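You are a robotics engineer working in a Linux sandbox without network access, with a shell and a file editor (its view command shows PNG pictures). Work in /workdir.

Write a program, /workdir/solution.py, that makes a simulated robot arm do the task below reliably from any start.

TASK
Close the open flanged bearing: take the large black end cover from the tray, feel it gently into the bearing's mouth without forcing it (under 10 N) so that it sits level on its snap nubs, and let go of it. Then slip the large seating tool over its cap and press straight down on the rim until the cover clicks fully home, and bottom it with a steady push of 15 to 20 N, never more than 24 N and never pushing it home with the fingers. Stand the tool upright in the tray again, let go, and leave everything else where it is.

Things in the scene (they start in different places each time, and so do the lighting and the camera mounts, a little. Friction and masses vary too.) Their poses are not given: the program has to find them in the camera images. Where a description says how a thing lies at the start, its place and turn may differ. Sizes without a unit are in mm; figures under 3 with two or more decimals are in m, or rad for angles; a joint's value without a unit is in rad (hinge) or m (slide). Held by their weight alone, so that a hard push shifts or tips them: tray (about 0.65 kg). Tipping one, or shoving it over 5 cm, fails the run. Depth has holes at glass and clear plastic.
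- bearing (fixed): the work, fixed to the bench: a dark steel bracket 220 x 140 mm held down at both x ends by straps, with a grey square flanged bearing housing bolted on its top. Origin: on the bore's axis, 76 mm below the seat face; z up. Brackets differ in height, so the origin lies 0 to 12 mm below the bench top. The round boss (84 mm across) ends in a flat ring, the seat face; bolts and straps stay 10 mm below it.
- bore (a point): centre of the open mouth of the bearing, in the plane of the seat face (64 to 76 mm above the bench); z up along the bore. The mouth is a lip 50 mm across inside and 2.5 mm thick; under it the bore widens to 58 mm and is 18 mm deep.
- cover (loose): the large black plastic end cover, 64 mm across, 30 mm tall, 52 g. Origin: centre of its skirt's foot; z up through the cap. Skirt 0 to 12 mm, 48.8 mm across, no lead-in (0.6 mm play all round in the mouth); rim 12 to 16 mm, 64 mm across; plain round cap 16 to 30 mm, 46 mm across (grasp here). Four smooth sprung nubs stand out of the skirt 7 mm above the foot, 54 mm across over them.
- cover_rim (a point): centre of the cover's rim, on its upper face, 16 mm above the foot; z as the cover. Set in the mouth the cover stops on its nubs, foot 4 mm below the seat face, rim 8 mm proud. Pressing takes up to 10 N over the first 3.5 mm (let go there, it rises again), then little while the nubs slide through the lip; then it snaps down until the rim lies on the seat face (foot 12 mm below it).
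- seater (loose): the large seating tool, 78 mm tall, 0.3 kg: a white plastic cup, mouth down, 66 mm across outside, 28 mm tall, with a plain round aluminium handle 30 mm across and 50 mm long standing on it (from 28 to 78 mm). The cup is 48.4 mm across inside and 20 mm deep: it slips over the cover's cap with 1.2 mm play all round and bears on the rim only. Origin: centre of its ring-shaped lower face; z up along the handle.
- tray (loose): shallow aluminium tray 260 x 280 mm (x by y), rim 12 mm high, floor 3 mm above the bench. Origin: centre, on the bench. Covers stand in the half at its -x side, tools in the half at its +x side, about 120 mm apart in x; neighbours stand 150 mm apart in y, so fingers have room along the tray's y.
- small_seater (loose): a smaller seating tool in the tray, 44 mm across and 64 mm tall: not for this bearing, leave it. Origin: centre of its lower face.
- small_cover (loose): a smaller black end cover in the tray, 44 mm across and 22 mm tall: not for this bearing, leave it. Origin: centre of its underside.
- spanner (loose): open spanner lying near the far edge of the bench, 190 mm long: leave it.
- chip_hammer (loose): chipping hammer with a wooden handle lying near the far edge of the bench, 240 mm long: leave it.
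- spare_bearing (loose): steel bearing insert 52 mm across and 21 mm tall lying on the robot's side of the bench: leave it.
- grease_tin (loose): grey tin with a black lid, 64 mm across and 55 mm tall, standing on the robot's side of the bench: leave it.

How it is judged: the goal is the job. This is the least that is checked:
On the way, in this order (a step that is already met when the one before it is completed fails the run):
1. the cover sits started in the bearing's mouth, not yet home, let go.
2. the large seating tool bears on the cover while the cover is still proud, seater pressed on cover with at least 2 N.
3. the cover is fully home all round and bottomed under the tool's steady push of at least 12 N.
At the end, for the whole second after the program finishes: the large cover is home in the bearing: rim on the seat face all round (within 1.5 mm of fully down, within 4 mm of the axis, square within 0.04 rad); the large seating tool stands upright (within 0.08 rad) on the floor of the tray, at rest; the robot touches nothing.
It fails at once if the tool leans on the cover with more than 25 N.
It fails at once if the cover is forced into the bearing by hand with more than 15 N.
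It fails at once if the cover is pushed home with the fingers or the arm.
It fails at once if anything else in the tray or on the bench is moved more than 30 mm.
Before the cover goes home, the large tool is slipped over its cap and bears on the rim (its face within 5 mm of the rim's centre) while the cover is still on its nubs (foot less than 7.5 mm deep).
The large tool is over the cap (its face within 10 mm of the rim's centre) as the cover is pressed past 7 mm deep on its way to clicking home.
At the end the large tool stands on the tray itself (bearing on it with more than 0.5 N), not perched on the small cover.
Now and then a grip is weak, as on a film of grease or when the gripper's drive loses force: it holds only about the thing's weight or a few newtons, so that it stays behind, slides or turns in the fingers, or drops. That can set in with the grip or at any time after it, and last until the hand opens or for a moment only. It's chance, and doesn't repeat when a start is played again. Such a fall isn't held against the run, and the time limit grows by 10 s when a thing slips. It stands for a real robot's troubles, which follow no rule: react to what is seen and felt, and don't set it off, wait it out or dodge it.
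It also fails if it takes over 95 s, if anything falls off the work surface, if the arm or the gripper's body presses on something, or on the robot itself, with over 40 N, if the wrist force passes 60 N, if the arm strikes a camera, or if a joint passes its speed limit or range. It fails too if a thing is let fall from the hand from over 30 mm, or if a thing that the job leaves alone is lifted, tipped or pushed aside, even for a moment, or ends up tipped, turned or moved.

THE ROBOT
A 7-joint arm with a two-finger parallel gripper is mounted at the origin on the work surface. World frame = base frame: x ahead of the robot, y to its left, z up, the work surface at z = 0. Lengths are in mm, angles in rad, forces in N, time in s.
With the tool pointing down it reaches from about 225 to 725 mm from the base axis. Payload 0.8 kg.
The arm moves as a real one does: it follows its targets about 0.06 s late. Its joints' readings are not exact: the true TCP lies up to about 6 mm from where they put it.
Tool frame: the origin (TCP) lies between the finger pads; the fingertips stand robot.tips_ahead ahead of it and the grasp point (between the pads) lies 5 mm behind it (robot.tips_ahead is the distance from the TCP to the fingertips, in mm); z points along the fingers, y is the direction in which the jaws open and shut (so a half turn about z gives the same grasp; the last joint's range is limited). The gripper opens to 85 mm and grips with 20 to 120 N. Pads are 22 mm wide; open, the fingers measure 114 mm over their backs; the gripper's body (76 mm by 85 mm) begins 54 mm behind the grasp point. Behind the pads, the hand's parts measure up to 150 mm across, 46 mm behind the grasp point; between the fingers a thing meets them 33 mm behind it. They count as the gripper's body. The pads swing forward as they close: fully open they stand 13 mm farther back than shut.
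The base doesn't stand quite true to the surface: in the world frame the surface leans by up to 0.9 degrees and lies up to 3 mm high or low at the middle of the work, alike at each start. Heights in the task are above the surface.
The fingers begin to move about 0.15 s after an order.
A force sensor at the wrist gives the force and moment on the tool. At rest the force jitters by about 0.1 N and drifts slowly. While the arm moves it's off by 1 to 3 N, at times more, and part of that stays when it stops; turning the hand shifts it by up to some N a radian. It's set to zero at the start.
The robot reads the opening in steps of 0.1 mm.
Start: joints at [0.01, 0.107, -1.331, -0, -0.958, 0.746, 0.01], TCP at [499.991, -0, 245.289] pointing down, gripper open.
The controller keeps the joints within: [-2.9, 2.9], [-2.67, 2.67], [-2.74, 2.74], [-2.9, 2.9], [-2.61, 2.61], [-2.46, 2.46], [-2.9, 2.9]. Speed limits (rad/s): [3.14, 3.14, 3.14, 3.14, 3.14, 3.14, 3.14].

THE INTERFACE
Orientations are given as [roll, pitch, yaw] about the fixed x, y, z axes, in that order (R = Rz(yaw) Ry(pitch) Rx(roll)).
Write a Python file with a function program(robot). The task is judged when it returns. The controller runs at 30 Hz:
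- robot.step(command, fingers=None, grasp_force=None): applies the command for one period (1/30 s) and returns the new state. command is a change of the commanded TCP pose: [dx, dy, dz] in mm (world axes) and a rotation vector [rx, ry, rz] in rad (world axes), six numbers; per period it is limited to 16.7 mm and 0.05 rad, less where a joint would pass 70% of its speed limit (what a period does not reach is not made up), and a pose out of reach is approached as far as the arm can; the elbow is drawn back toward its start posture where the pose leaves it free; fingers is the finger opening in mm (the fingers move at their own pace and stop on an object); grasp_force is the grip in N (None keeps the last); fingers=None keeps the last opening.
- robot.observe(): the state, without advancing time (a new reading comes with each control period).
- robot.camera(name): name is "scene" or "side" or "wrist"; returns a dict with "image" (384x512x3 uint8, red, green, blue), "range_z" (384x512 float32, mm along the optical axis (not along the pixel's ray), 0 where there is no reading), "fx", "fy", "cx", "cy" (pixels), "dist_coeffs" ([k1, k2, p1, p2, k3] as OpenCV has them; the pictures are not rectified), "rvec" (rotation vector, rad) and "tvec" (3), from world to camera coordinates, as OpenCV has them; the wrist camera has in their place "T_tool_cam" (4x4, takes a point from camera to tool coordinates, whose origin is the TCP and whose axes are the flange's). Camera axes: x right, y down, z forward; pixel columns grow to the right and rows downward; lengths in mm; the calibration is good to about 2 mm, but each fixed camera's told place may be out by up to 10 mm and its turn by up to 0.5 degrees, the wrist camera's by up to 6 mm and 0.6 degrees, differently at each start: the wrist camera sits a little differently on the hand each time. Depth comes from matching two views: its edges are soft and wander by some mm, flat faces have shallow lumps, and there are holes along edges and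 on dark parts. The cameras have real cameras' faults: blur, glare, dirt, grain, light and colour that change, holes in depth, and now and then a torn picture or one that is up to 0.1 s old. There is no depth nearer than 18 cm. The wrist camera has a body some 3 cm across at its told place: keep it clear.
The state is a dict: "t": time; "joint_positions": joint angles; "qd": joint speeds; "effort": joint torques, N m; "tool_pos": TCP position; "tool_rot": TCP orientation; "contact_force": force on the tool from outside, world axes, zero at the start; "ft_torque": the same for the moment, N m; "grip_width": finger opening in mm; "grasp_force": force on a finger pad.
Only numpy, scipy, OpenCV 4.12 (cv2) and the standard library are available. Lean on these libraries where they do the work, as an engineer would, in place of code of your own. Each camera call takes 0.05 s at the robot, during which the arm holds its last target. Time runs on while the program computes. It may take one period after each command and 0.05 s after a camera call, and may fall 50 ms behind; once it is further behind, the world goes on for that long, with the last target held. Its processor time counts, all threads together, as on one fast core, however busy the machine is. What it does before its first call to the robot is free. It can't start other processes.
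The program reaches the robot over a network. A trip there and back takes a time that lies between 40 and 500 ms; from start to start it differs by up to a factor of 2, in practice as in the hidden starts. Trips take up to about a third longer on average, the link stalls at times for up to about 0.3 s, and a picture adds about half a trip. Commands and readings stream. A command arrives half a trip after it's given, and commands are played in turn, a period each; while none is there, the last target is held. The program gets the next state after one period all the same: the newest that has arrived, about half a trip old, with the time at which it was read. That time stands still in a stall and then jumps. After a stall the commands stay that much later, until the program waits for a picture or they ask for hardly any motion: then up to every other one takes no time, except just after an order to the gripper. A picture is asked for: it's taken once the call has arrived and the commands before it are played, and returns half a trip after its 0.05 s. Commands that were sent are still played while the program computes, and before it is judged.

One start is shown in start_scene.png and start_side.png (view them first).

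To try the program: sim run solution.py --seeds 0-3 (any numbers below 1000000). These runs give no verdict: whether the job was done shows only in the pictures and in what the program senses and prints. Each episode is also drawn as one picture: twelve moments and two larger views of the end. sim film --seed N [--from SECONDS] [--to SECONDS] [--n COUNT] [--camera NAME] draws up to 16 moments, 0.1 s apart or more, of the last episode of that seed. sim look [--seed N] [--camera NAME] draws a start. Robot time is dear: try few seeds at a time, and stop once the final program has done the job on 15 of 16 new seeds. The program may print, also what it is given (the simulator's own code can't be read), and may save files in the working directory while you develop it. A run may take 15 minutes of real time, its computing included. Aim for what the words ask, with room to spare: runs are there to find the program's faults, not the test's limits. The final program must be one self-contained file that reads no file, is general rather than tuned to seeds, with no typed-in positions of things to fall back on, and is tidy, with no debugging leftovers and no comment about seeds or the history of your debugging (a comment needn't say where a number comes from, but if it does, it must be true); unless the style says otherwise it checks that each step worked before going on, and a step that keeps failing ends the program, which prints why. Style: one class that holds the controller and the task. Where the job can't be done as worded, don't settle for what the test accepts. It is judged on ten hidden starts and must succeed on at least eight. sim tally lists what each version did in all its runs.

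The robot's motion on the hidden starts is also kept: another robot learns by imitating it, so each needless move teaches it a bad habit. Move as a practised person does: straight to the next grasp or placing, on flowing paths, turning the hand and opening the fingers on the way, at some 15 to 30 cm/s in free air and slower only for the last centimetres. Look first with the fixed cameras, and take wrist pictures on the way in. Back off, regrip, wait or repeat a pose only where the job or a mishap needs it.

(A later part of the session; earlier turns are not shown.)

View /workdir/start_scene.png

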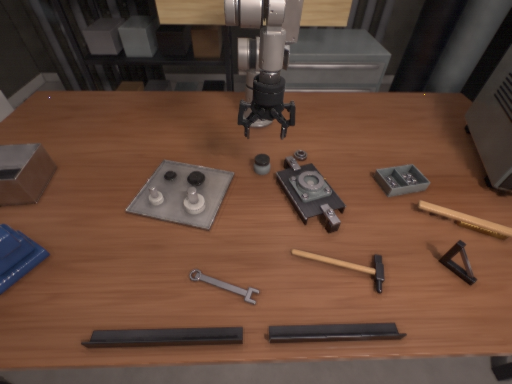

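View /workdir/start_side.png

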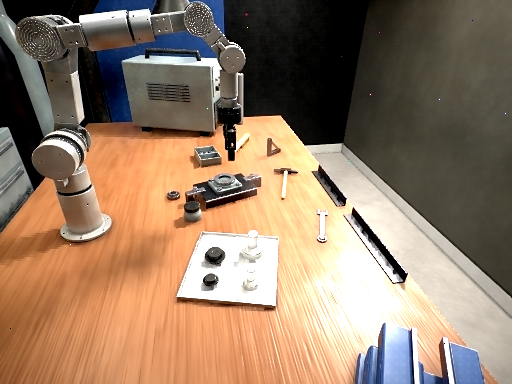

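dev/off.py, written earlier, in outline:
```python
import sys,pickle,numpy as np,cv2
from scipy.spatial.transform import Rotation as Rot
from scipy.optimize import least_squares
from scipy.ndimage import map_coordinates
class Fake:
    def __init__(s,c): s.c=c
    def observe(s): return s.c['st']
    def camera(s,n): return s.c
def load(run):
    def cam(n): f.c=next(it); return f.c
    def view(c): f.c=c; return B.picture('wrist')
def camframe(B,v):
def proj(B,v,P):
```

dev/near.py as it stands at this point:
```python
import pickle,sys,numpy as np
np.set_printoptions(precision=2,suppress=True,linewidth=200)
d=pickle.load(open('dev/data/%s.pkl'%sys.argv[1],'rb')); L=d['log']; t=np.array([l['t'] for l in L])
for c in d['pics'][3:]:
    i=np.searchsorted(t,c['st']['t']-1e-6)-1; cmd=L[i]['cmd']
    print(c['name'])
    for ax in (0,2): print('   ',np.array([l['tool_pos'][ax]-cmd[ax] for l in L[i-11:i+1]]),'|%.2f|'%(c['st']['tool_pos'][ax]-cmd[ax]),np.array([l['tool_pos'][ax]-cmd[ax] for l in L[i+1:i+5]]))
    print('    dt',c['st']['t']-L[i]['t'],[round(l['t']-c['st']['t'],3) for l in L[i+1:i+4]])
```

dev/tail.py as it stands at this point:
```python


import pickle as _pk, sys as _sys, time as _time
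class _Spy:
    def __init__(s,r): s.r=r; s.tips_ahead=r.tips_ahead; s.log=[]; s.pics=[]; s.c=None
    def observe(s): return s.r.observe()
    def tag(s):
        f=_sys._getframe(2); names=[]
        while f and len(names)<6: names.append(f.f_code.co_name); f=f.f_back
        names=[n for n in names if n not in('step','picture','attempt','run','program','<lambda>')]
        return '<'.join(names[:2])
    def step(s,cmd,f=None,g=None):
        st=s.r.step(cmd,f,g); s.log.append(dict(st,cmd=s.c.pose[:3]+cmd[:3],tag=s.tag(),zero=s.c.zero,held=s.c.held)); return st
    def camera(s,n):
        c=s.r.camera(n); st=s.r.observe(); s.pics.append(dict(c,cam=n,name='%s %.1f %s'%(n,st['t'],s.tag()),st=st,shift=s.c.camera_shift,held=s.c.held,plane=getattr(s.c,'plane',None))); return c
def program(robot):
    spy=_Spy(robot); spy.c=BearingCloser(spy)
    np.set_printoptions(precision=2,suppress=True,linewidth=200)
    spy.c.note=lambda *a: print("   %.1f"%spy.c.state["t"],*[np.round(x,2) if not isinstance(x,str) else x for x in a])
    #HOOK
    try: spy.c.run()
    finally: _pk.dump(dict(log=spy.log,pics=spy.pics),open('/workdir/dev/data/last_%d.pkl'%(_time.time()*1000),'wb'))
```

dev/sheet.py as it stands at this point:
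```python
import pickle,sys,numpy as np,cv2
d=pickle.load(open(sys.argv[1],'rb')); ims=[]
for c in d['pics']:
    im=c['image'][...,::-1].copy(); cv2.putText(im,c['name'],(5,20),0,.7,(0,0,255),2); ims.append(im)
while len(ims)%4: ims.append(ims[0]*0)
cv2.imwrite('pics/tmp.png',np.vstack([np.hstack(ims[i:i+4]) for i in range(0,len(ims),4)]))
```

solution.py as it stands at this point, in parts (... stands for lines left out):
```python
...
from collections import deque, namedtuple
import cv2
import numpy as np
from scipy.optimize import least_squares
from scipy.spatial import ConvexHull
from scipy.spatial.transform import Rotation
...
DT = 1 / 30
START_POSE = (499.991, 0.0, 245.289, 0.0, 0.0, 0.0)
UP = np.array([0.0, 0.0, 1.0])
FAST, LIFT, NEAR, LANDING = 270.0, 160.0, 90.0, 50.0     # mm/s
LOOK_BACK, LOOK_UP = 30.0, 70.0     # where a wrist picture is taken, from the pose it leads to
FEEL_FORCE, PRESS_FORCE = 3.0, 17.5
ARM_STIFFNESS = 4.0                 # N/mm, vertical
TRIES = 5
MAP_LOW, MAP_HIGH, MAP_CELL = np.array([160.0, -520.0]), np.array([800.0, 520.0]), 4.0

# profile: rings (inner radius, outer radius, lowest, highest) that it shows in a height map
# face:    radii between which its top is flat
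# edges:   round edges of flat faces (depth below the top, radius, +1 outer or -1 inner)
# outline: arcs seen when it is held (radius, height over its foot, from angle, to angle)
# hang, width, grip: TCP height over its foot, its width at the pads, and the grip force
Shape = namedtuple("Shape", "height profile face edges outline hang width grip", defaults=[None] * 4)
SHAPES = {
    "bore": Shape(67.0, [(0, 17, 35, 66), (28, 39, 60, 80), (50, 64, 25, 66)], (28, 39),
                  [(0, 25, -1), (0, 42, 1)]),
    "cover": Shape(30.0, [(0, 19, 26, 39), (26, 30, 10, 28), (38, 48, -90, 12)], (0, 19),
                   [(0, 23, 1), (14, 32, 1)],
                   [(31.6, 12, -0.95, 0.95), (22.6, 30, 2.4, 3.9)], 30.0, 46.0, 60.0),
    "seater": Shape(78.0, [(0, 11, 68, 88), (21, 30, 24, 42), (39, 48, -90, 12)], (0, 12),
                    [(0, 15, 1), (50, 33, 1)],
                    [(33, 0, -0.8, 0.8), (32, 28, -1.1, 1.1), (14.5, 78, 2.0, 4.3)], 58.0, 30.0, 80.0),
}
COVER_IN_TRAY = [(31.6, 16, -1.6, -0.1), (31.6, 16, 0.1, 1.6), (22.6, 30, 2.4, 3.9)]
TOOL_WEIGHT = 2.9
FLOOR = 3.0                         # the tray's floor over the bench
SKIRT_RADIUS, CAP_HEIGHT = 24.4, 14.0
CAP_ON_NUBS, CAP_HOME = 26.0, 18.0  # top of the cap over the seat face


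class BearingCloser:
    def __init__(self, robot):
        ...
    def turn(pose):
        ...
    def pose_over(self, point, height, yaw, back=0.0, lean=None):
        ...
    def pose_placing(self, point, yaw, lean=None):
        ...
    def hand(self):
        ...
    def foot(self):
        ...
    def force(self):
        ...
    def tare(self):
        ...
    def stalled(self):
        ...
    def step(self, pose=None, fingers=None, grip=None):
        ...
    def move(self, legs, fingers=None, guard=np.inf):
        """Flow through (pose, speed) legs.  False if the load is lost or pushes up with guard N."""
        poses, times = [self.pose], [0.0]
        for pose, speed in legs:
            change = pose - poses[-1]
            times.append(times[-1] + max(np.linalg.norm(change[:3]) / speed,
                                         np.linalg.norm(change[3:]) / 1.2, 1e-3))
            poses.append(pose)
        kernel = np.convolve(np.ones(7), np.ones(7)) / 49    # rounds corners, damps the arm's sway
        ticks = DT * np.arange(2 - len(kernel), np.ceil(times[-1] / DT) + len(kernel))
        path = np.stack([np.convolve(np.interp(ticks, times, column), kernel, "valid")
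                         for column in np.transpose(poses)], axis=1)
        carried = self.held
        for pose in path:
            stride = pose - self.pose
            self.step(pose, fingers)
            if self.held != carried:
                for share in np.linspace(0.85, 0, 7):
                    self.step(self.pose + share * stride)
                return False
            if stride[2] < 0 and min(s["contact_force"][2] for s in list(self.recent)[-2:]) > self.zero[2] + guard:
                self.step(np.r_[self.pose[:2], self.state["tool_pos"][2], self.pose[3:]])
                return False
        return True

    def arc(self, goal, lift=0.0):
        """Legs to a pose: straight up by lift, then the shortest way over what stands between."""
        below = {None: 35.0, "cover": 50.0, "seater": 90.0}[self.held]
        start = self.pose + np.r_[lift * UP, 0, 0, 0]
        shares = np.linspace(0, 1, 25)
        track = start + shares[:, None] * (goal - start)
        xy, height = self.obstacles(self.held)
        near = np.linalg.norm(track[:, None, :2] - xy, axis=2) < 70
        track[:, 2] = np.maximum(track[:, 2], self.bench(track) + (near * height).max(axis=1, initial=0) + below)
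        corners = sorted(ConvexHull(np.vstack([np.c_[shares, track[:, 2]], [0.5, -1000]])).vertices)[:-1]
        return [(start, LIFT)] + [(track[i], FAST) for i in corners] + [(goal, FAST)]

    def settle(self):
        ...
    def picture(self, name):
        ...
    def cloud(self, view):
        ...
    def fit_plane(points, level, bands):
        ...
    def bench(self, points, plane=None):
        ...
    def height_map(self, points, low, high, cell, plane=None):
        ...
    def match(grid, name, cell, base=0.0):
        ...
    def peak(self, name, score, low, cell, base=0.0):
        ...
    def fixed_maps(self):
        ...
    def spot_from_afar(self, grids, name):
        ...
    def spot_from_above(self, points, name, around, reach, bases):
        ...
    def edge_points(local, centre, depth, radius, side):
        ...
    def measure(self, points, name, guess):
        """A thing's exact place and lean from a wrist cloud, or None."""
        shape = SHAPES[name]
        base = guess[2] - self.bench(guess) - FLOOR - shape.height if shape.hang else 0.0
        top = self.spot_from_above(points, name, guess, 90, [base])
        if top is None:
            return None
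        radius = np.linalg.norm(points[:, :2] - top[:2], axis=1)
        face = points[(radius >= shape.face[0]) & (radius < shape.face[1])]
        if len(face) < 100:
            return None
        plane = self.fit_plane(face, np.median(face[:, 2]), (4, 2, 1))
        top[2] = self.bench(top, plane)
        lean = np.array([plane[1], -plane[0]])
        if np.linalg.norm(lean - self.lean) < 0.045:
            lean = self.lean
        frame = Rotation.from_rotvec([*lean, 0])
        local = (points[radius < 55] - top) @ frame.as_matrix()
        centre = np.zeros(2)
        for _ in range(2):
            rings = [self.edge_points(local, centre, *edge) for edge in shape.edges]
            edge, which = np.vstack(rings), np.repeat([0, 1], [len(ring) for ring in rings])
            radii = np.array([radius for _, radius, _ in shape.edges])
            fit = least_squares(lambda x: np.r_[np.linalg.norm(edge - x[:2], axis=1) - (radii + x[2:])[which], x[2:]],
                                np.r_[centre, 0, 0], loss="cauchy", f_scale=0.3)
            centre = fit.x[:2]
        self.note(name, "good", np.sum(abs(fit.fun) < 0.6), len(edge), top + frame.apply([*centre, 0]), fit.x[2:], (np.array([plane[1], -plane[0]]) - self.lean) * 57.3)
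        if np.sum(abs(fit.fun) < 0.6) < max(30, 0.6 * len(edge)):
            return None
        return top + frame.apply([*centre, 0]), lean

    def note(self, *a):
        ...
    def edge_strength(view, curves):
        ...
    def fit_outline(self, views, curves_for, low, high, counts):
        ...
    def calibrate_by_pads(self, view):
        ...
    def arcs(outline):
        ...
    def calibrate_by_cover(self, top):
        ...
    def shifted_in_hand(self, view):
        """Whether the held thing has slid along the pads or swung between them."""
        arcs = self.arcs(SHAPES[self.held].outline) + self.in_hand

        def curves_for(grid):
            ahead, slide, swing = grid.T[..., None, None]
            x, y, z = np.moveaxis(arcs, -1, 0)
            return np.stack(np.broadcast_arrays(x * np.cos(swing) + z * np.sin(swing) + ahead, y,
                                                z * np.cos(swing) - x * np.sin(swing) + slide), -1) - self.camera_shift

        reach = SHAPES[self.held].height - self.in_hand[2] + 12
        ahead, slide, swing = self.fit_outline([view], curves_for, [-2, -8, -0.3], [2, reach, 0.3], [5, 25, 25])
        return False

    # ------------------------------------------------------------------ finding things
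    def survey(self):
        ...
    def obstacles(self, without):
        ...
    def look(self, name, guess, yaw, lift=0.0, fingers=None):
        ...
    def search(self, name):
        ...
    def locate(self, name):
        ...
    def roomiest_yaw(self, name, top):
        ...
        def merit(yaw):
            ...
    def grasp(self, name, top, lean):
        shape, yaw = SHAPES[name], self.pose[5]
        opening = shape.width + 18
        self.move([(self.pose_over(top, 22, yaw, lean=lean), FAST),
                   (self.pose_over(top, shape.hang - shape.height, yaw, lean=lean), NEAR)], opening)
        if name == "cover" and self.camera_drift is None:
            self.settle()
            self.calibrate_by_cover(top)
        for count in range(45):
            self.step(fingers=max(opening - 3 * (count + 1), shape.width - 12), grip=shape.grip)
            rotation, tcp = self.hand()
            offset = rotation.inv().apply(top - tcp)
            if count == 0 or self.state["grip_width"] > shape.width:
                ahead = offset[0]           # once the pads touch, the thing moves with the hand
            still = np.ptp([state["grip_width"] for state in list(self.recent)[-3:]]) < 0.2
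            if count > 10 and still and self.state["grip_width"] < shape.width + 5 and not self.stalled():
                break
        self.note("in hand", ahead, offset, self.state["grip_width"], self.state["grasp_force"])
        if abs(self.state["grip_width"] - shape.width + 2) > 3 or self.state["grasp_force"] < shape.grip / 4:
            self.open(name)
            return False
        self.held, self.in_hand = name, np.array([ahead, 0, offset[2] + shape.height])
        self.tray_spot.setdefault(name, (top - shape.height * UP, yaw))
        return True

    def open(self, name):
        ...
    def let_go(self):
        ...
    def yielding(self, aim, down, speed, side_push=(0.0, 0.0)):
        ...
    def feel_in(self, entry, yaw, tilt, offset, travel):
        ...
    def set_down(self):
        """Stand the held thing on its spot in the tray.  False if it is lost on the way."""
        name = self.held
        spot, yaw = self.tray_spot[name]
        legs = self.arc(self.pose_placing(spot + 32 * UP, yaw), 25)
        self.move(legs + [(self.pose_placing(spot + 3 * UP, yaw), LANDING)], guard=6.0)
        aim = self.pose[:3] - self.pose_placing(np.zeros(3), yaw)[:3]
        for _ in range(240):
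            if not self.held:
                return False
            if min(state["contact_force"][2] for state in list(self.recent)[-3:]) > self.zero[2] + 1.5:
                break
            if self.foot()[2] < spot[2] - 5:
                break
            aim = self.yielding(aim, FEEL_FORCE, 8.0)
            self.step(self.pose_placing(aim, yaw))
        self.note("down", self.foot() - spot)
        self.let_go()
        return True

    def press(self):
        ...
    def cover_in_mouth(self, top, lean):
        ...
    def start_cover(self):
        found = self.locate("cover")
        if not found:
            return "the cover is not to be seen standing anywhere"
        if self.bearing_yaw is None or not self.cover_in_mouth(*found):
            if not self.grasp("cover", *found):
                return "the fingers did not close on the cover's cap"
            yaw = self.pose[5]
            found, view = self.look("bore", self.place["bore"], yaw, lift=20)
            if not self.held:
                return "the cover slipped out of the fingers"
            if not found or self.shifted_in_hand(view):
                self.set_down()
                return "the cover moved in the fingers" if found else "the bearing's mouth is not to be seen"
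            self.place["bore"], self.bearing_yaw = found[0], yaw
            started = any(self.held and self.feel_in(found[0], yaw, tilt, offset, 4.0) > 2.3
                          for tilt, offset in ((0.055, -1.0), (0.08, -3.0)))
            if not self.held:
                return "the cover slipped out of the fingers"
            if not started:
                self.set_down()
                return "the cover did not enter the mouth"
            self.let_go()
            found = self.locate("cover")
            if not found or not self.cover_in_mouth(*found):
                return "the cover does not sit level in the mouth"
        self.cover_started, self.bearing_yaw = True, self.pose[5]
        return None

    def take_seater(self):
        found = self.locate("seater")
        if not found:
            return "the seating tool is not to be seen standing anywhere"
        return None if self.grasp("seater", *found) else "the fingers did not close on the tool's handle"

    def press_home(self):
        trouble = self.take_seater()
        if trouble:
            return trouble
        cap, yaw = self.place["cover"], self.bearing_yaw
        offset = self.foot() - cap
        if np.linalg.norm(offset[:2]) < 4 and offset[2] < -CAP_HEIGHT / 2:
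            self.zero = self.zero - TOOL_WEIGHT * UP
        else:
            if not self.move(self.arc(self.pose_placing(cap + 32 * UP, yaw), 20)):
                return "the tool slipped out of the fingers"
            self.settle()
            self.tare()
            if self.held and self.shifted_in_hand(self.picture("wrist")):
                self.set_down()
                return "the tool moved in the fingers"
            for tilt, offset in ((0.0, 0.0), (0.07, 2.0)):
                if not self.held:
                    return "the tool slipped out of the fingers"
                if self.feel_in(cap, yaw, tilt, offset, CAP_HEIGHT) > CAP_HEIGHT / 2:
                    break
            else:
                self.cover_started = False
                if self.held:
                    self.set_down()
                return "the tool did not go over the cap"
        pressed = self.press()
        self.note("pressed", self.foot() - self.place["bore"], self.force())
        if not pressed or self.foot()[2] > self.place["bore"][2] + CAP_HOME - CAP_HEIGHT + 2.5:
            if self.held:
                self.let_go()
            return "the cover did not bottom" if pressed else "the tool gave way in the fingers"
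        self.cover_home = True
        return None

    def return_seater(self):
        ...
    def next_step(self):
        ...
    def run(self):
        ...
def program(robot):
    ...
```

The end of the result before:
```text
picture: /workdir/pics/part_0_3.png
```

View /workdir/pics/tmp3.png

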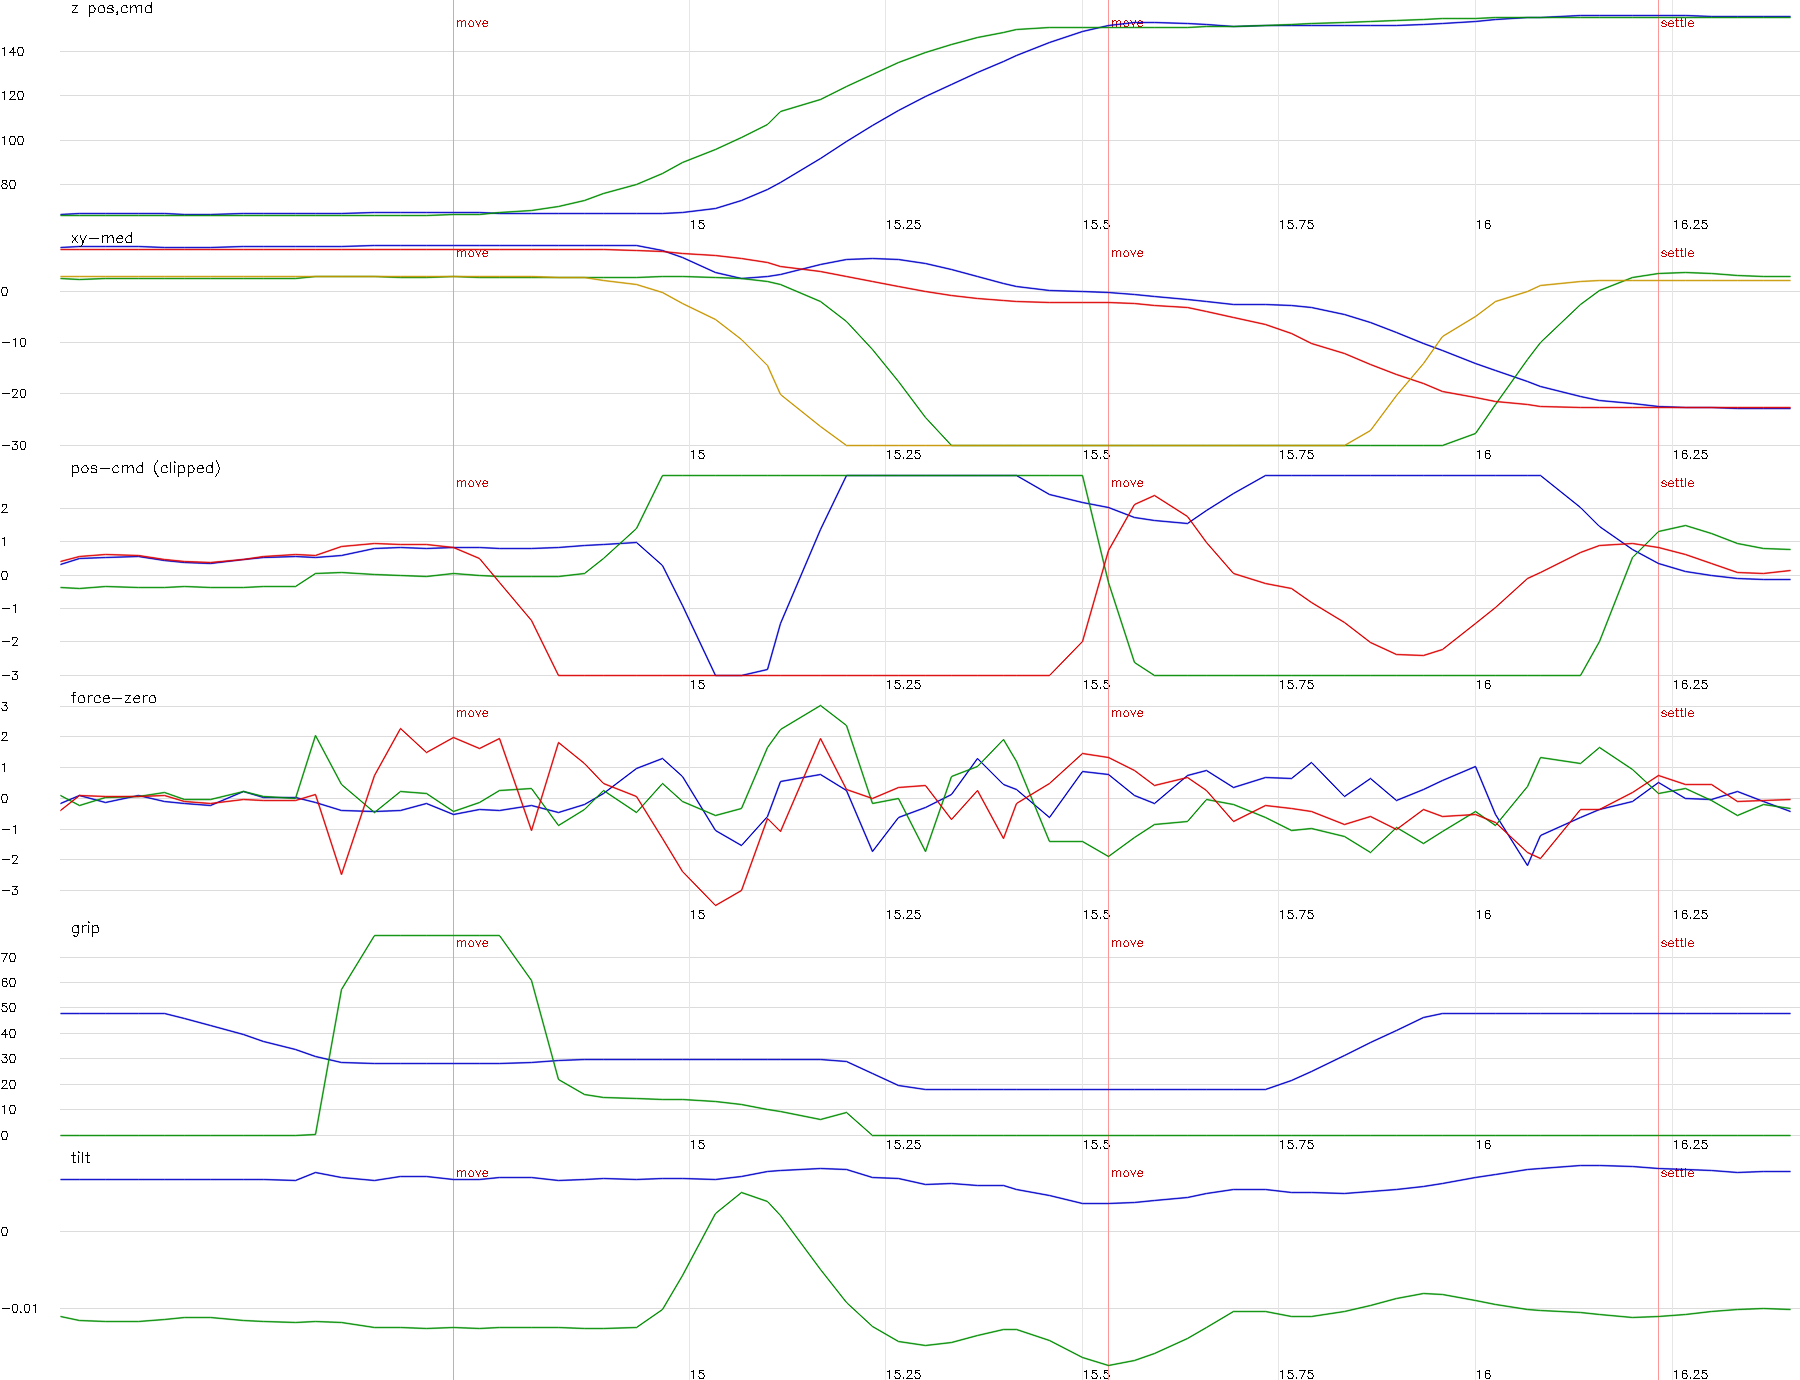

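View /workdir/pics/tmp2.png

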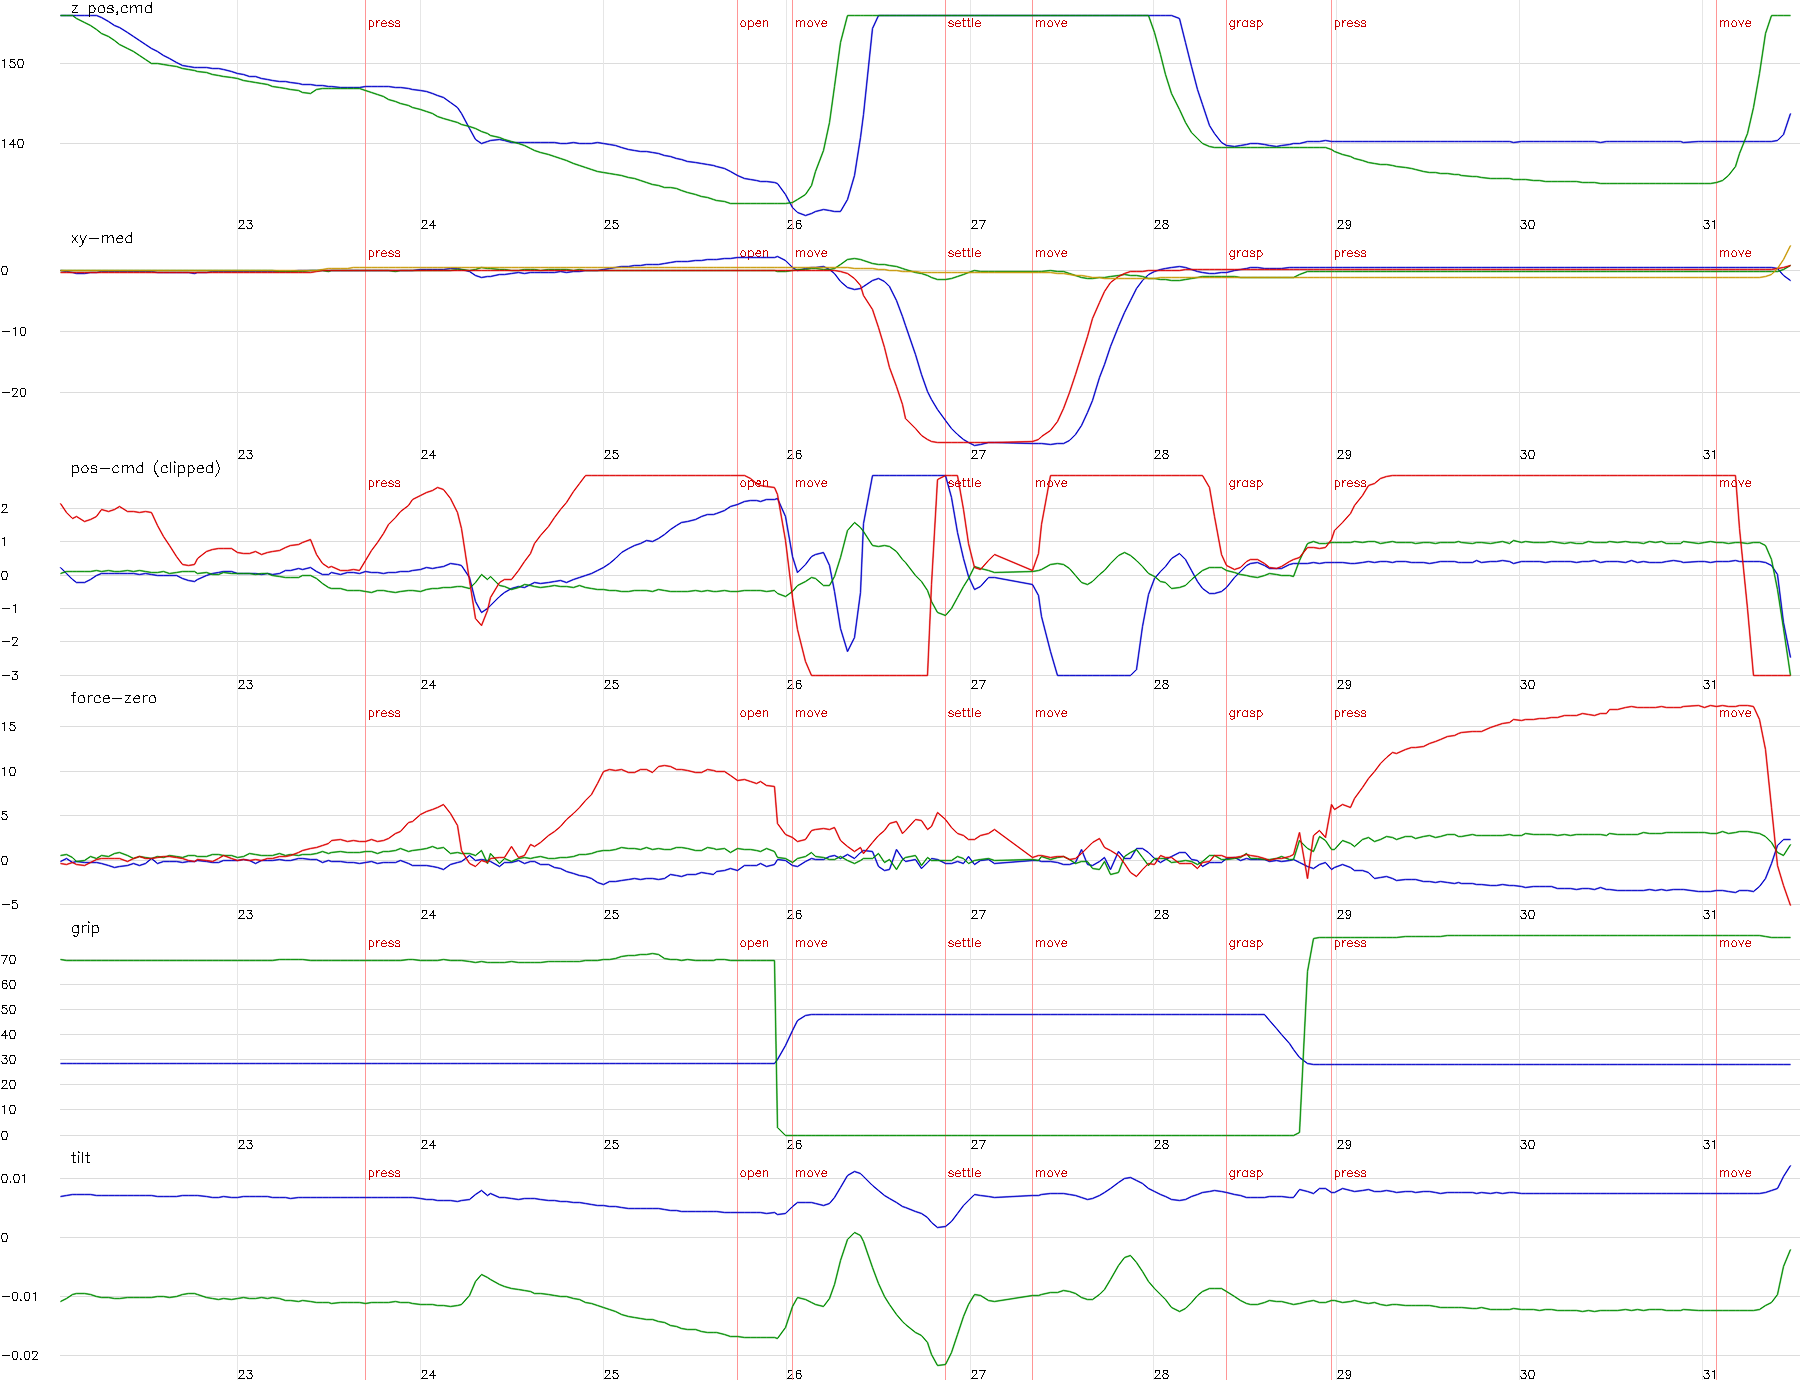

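```bash
cd /workdir; cat > dev/off4.py <<'EOF'
from off import *
V={'cover':[],'seater':[]}
for run in sys.argv[1:]:
    d=pickle.load(open('dev/data/%s.pkl'%run,'rb'))
    for c in d['pics']:
        if c['cam']=='wrist' and c['held']:
            B=S.BearingCloser(Fake(c)); V[c['held']].append((B.picture('wrist'),c['shift']))
for name,arcs in (('seater',[(33,0,-.8,.8),(32,28,-1.1,1.1),(14.5,78,2.0,4.3),(14.5,78,-1,1),(15,28,-1,1),(15,70,-.9,.9)]),('cover',[(31.6,12,-.95,.95),(22.6,30,2.4,3.9),(22.6,30,-1,1)])):
  for r,l,a,b in arcs:
    out=[]
    for v,sh in V[name]:
        dr=np.arange(-2.5,2.5,.1); cur=np.array([B.arcs([(r+x,l,a,b)]) for x in dr])+[-.4 if name=='seater' else -.1,0,S.SHAPES[name].hang+.7]-sh
        st=B.edge_strength(v,cur); out.append((r+dr[st.argmax()],st.max()))
    print(name,r,l,a,np.array(out).T[0],np.array(out).T[1])
EOF
python3 dev/off4.py run0 run1 run2 run3 run5
```

```text
seater 33 0 -0.8 [32.6 32.6 32.7 33.  32.8] [3.74 2.9  2.53 3.76 3.08]
seater 32 28 -1.1 [32.8 32.2 32.7 32.9 32.4] [1.71 2.62 2.19 2.83 2.99]
seater 14.5 78 2.0 [14.5 13.1 14.  14.4 13.6] [2.22 2.38 2.   1.9  2.09]
seater 14.5 78 -1 [13.8 13.7 14.1 15.  13.6] [2.23 1.97 1.31 3.25 1.88]
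seater 15 28 -1 [13.4 12.5 12.5 14.2 12.6] [2.32 2.   1.72 2.58 2.08]
seater 15 70 -0.9 [13.1 14.8 14.6 14.8 14.2] [2.01 1.34 1.32 1.92 1.86]
cover 31.6 12 -0.95 [31.1 31.2 31.8 32.  31.5 31.5] [3.69 3.25 2.8  2.95 3.4  3.39]
cover 22.6 30 2.4 [22.3 22.6 22.3 22.5 23.  22.9] [2.73 2.11 2.86 3.32 2.44 2.45]
cover 22.6 30 -1 [22.8 22.9 23.4 23.4 22.9 23.2] [1.96 2.   0.9  2.41 1.49 1.46]
```

```bash
cd /workdir; python3 - <<'EOF'
s=open('solution.py').read()
def rep(a,b,n=1):
    global s
    assert s.count(a)==n,(a,s.count(a)); s=s.replace(a,b)
rep("[(33, 0, -0.8, 0.8), (32, 28, -1.1, 1.1), (14.5, 78, 2.0, 4.3)], 58.0, 30.0, 80.0)","[(32.8, 0, -0.8, 0.8), (32.6, 28, -1.1, 1.1), (14, 78, 2.0, 4.3)], 58.0, 30.0, 80.0, 2.9)")
rep("30.0, 46.0, 60.0)","30.0, 46.0, 60.0, 0.5)")
rep('hang width grip", defaults=[None] * 4)','hang width grip weight", defaults=[None] * 5)')
rep("TOOL_WEIGHT = 2.9\n","")
rep('''        self.tray_spot.setdefault''','''        self.zero = self.zero - shape.weight * UP
        self.tray_spot.setdefault''')
rep('''        if np.linalg.norm(offset[:2]) < 4 and offset[2] < -CAP_HEIGHT / 2:
            self.zero = self.zero - TOOL_WEIGHT * UP
        else:
''','''        if np.linalg.norm(offset[:2]) > 5 or offset[2] > -CAP_HEIGHT / 2:
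''')
rep('''[5, 25, 25])
        return False''','''[5, 25, 25])
        if self.held == "cover":
            return abs(slide) > 3.5 or abs(swing) > 0.17
        return abs(slide) > 5 or abs(ahead + swing * self.in_hand[2]) > 3''')
rep('''            if stride[2] < 0 and min(s["contact_force"][2] for s in list(self.recent)[-2:]) > self.zero[2] + guard:
''','''            if np.linalg.norm(pose[:3] - poses[-1][:3]) < 35 and stride[2] < 0 and self.force()[2] > guard:
''')
rep('''        return [(start, LIFT)] + [(track''','''        clear = self.pose + np.r_[min(lift, 7.0) * UP, 0, 0, 0]
        return [(clear, LANDING), (start, LIFT)] + [(track''')
rep('self.look("bore", self.place["bore"], yaw, lift=20)','self.look("bore", self.place["bore"], yaw, lift=25)')
rep('self.pose_placing(cap + 32 * UP, yaw), 20)','self.pose_placing(cap + 32 * UP, yaw), 45)')
rep('self.pose_placing(spot + 32 * UP, yaw), 25)','self.pose_placing(spot + 32 * UP, yaw), 40 if self.foot()[2] < self.place["bore"][2] + 20 else 0)')
rep('''        if not found:
            return "the tool does not stand upright in the tray"
''','''        spot = self.tray_spot["seater"][0] + SHAPES["seater"].height * UP
        if not found or (abs(found[0] - spot) > [20, 20, 2.5]).any() or np.linalg.norm(found[1] - self.lean) > 0.045:
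            return "the tool does not stand upright on the tray's floor"
''')
open('solution.py','w').write(s)
t=open('dev/tail.py').read()
t=t.replace("""    def step(s,cmd,f=None,g=None):
""","""    drops=[]
    until=-1
    def step(s,cmd,f=None,g=None):
        c=s.c; t=c.state['t']
        if s.drops and c.held==s.drops[0][0] and c.cover_home==s.drops[0][2] and np.linalg.norm(c.pose[:2]-(c.place['bore'] if c.cover_home else c.place[c.held])[:2])>s.drops[0][1]:
            s.w=SHAPES[c.held].width; s.drops=s.drops[1:]; s.until=t+.2; print('   DROP',t,c.pose[:3]); f=s.w+3
        elif s.until>0 and t>s.until: s.until=-1; f=s.w-12
""")
open('dev/tail.py','w').write(t)
EOF
cat > dev/go.sh <<'EOF'
#!/bin/bash
cd /workdir; cat solution.py dev/tail.py | sed "s/#HOOK/${HOOK:-pass}/" > dev/logged.py
for s in "$@"; do sim run dev/logged.py --seeds $s-$s | grep -v '^1 run'; mv dev/data/last_*.pkl dev/data/run$s.pkl; done
EOF
HOOK="spy.drops=[('cover',100,False),('seater',130,False),('seater',130,True)]" dev/go.sh 2 7
```

```text
seed 2: ran (48.85 s, 1.01 s of it while the program computed)
  peaks (forces smoothed over 0.04 s; joint_speed as a share of its limit): {'wrist_N': 14.33, 'joint_speed': 0.21}
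  printed:
       0.5 outline [ 4.   -2.   -0.24] 2.95
       2.3 outline [ 4.   -2.24  0.  ] 5.67
       2.3 cover good 95 96 [ 427.35 -195.51   36.94] [-0.35 -0.48] [-0.26 -0.06]
       3.6 outline [-0.12  0.    0.5 ] 2.79
       4.2 in hand -0.08 [-1.25  0.09  0.66] 43.49 61.15
       DROP 5.275 [443.73 -96.76 145.2 ]
    start_cover: the cover slipped out of the fingers
       8.7 cover good 96 96 [447.42 -22.44  34.7 ] [-0.37 -0.51] [-0.08  0.05]
       10.3 in hand -0.31 [-1.24  0.48  0.82] 43.49 60.98
       12.7 bore good 85 91 [541.89 265.52  81.45] [ 0.09 -0.56] [0.06 0.11]
       12.7 outline [ 1.    1.01 -0.08] 2.88
       15.9 feel 4.46 0 [-0.46  0.27 -4.55] [ 0.5  -0.27  2.13]
       17.9 cover good 94 96 [541.44 265.44 107.02] [-0.4  -0.48] [0.64 0.79]
       17.9 seated [-0.46 -0.08 25.57]
       20.9 seater good 83 90 [ 480.89 -273.83   85.42] [-0.75 -0.83] [-0.71 -0.41]
       22.6 in hand -0.42 [ -0.71  -0.23 -19.2 ] 28.23 78.6
       DROP 23.65 [ 496.44 -136.24  136.75]
    press_home: the tool slipped out of the fingers
       27.6 seater good 82 90 [520.85 -79.54  83.49] [-0.73 -0.87] [-0.36 -0.12]
       29.3 in hand -0.27 [ -0.53  -0.02 -19.64] 28.23 78.58
       32.1 outline [ 0.72 -0.53 -0.01] 2.22
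       35.4 feel 14.02 0 [ -0.33  -0.06 -14.04] [-0.49 -0.15  2.67]
       38.8 pressed [0.05 0.17 4.1 ] [-3.48 -2.07 17.11]
       DROP 39.8833 [526.29 135.9  188.74]
    return_seater: the tool slipped out of the fingers
    return_seater: the seating tool is not to be seen standing anywhere
    return_seater: the seating tool is not to be seen standing anywhere
    return_seater: the seating tool is not to be seen standing anywhere
    return_seater: the seating tool is not to be seen standing anywhere
    stopped: return_seater failed 5 times
seed 2 drawn, picture: /workdir/pics/film_17_2.png
seed 7: ran (31.5 s, 1.0 s of it while the program computed)
  peaks (forces smoothed over 0.04 s; joint_speed as a share of its limit): {'wrist_N': 5.22, 'joint_speed': 0.22}
  printed:
       0.4 outline [0.24 0.48 2.  ] 2.36
       2.1 outline [-0.24  0.24  2.24] 4.86
       2.1 cover good 98 96 [525.28 131.69  38.15] [-0.31 -0.41] [-0.08  0.01]
       3.4 outline [ 0.88  0.76 -0.88] 3.19
       4.0 in hand -0.04 [-1.09  0.24  0.58] 43.6 61.32
       DROP 5.1083 [508.08  25.3  153.36]
    start_cover: the cover slipped out of the fingers
       8.7 cover good 86 96 [533.24  31.37  34.97] [ 1.38 -0.2 ] [-0.19 -0.05]
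       10.1 in hand -1.51 [-1.51 -0.2   1.14] 46.32 61.72
       12.2 bore good 89 90 [ 521.62 -134.54   76.98] [ 0.25 -0.49] [-0.29 -0.05]
       12.2 outline [ 2.   -3.47  0.01] 2.59
       16.1 feel 8.04 0 [ 0.01  0.01 -8.17] [-0.18  0.36  0.21]
       17.9 cover good 82 96 [ 523.12 -135.14   93.39] [1.36 3.68] [-0.22 -0.11]
       17.9 seated [ 1.5  -0.6  16.41]
       20.1 seater good 80 91 [619.82 142.26  87.13] [-0.66 -0.85] [ 0.04 -0.26]
       21.8 in hand -0.66 [ -0.97   0.13 -19.1 ] 28.23 79.33
       DROP 22.875 [576.33  16.71 158.15]
    press_home: the tool slipped out of the fingers
    press_home: the seating tool is not to be seen standing anywhere
    press_home: the seating tool is not to be seen standing anywhere
    press_home: the seating tool is not to be seen standing anywhere
    press_home: the seating tool is not to be seen standing anywhere
    stopped: press_home failed 5 times
seed 7 drawn, picture: /workdir/pics/film_18_7.png
```

```bash
cd /workdir; python3 - <<'EOF'
import pickle,numpy as np,cv2
ims=[]
for r in (2,7):
    d=pickle.load(open('dev/data/run%d.pkl'%r,'rb'))
    P=[c for c in d['pics'] if c['cam']=='wrist' and ('search' in c['name'] )][:3]+[c for c in d['pics'] if c['cam']=='scene'][-1:]
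    for c in P[:4]:
        im=c['image'][...,::-1].copy(); cv2.putText(im,c['name'],(5,20),0,.7,(0,0,255),2); ims.append(im)
cv2.imwrite('pics/tmp.png',np.vstack([np.hstack(ims[i:i+4]) for i in range(0,len(ims),4)]))
EOF
```

View /workdir/pics/tmp.png

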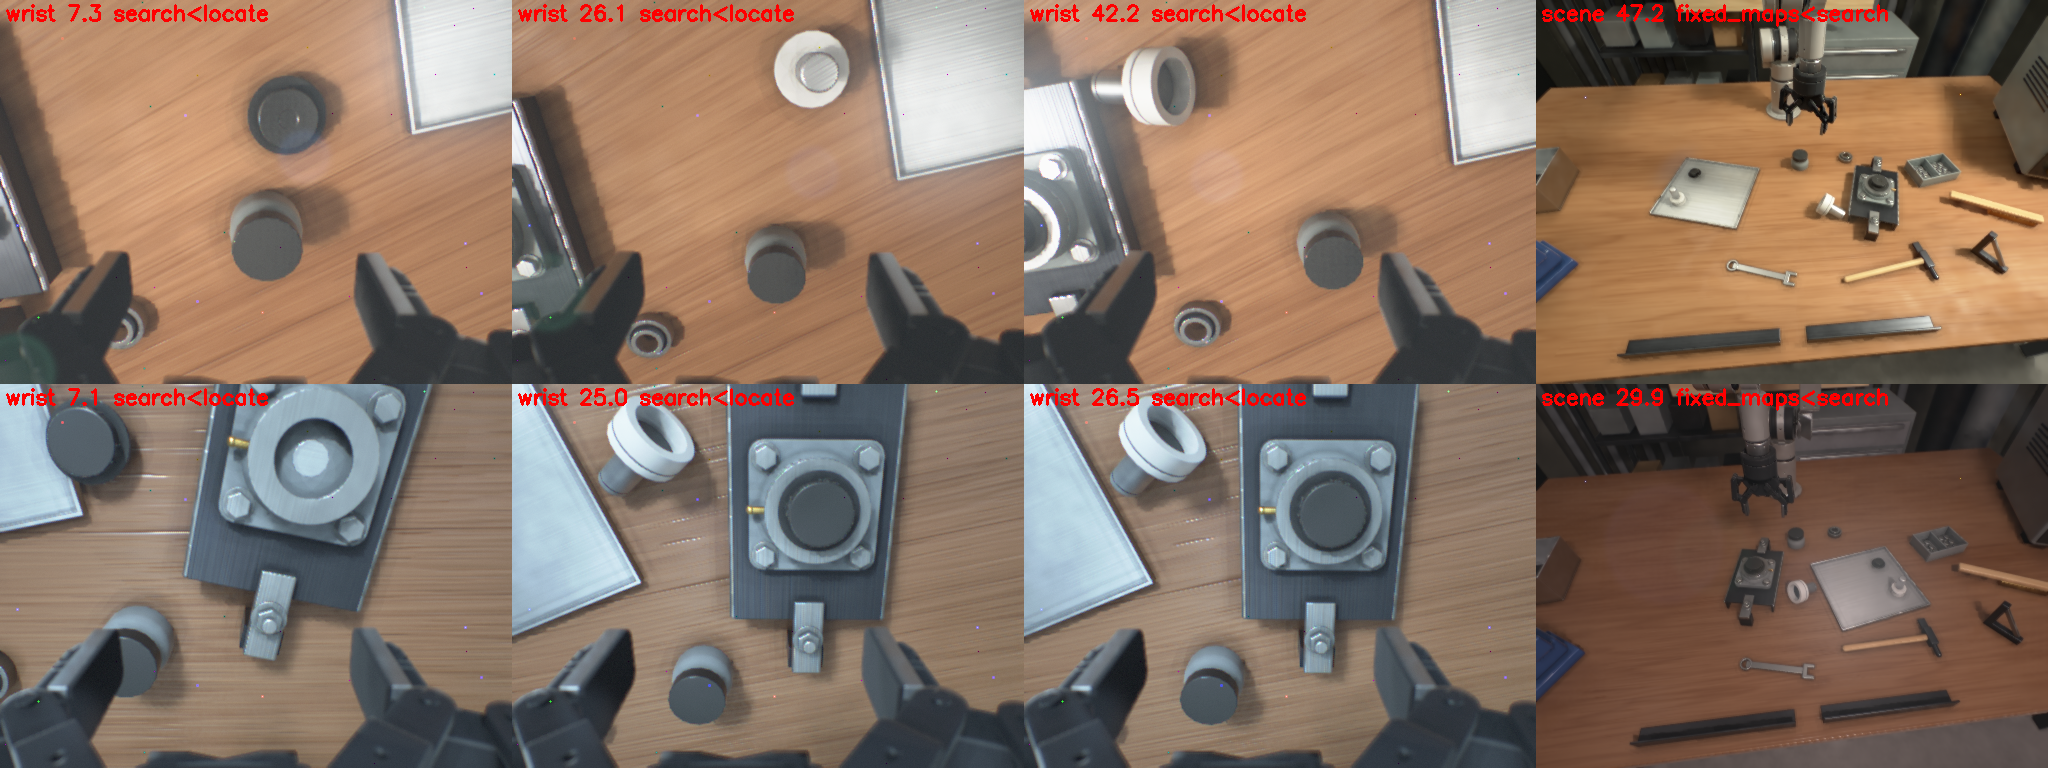

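```bash
cd /workdir; python3 - <<'EOF'
s=open('solution.py').read()
def rep(a,b,n=1):
    global s
    assert s.count(a)==n,(a,s.count(a)); s=s.replace(a,b)
rep("< max(30, 0.6 * len(edge)):","< max(30, 0.6 * len(edge)) or name == 'cover' and fit.x[2] > 0.6:")
open('solution.py','w').write(s)
EOF
cat > dev/brief.sh <<'EOF'
grep -v -E "good|in hand|drawn|printed|^ +[0-3]\.[0-9] outline"
EOF
dev/go.sh 8 9 10 11 12 13 > dev/out1.txt; bash dev/brief.sh < dev/out1.txt
```

```text
seed 8: ran (33.54 s, 0.22 s of it while the program computed)
  peaks (forces smoothed over 0.04 s; joint_speed as a share of its limit): {'wrist_N': 13.77, 'joint_speed': 0.2}
       4.2 outline [-0.24  0.    0.48] 3.32
       7.7 outline [-0.24  0.89 -0.04] 3.15
       11.5 feel 4.27 0 [ 0.33  0.47 -4.23] [ 0.26 -0.49  2.01]
       13.0 seated [-0.04  0.35 25.67]
       20.2 outline [-0.8   0.2   0.01] 2.58
       23.4 feel 13.65 0 [  0.15   0.04 -13.68] [-0.34 -0.33  1.75]
       26.8 pressed [2.16 1.09 4.58] [-2.83 -2.14 16.79]
       30.5 down [0.52 0.46 0.08]
    done: the cover is home and the tool stands in the tray
seed 9: ran (32.61 s, 0.37 s of it while the program computed)
  peaks (forces smoothed over 0.04 s; joint_speed as a share of its limit): {'wrist_N': 14.75, 'joint_speed': 0.22}
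       7.3 outline [ 0.24  1.09 -0.07] 2.9
       10.9 feel 4.77 0 [-0.48  0.75 -4.77] [0.42 0.47 2.95]
       12.5 seated [-0.57 -0.07 25.86]
       19.5 outline [-0.24 -0.7   0.  ] 2.63
       23.0 feel 14.68 0 [  0.39  -0.26 -14.7 ] [0.07 0.63 2.67]
       26.0 pressed [-0.52  0.04  3.9 ] [-4.57  3.02 17.14]
       29.4 down [ 0.35 -0.17 -0.01]
    done: the cover is home and the tool stands in the tray
seed 10: ran (31.69 s, 0.34 s of it while the program computed)
  peaks (forces smoothed over 0.04 s; joint_speed as a share of its limit): {'wrist_N': 14.7, 'joint_speed': 0.23}
       6.7 outline [-1.24  1.    0.04] 3.68
       10.4 feel 4.62 0 [ 0.2   0.26 -4.59] [0.36 0.28 2.64]
       12.1 seated [-0.39 -0.46 25.53]
       18.5 outline [-0.8   1.86  0.01] 2.81
       21.8 feel 14.12 0 [  0.08   0.21 -14.08] [-0.41 -0.21  2.01]
       24.9 pressed [0.89 0.39 4.2 ] [-3.15 -1.8  17.26]
       28.5 down [0.51 0.12 0.03]
    done: the cover is home and the tool stands in the tray
seed 11: ran (43.91 s, 0.56 s of it while the program computed)
  peaks (forces smoothed over 0.04 s; joint_speed as a share of its limit): {'wrist_N': 15.18, 'joint_speed': 0.21}
       6.6 outline [ 0.    0.69 -0.02] 3.62
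       9.9 feel 4.27 0 [ 0.19  0.15 -4.24] [ 0.48 -0.14  1.55]
       11.5 seated [-0.16  0.03 25.69]
       18.9 outline [-2.24 12.4   0.  ] 2.83
       21.4 down [ 1.69 -0.32 11.72]
    press_home: the tool moved in the fingers
    press_home: the seating tool is not to be seen standing anywhere
       30.7 outline [-1.96  3.31  0.01] 2.64
       33.9 feel 13.56 0 [  0.32   0.27 -13.59] [-0.06 -0.3   2.32]
       36.9 pressed [1.21 0.66 4.91] [-2.86 -3.1  17.13]
       40.6 down [-0.56  0.36  0.27]
    done: the cover is home and the tool stands in the tray
seed 12: ran (32.83 s, 0.32 s of it while the program computed)
  peaks (forces smoothed over 0.04 s; joint_speed as a share of its limit): {'wrist_N': 15.38, 'joint_speed': 0.4}
       4.2 outline [0.62 0.38 0.  ] 3.09
       7.8 outline [ 1.24  0.42 -0.08] 2.43
       11.5 feel 4.82 0 [-0.44  0.53 -4.86] [-0.3  -0.34  2.71]
       13.1 seated [-0.28  0.02 25.8 ]
       19.8 outline [ 0.72  1.45 -0.01] 2.76
       23.0 feel 14.35 0 [  0.24  -0.4  -14.41] [-0.04  0.05  2.77]
       26.1 pressed [-0.41 -0.35  4.15] [-4.59  3.27 16.99]
       29.7 down [ 0.42 -0.17  0.01]
    done: the cover is home and the tool stands in the tray
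seed 13: ran (33.32 s, 0.28 s of it while the program computed)
  peaks (forces smoothed over 0.04 s; joint_speed as a share of its limit): {'wrist_N': 14.48, 'joint_speed': 0.28}
       4.1 outline [0.12 0.   0.12] 3.65
       7.6 outline [-0.76 -0.34  0.04] 3.07
       10.8 feel 4.75 0 [-0.54 -0.7  -4.67] [0.22 0.91 2.05]
       12.3 seated [-0.44 -0.67 25.5 ]
       19.8 outline [ 0.04  1.3  -0.01] 3.07
       23.1 feel 13.66 0 [  0.32  -0.16 -13.66] [0.09 0.36 2.35]
       26.2 pressed [ 0.29 -0.88  4.57] [-4.34  1.93 17.24]
       30.0 down [ 0.52  0.01 -0.01]
    done: the cover is home and the tool stands in the tray
```

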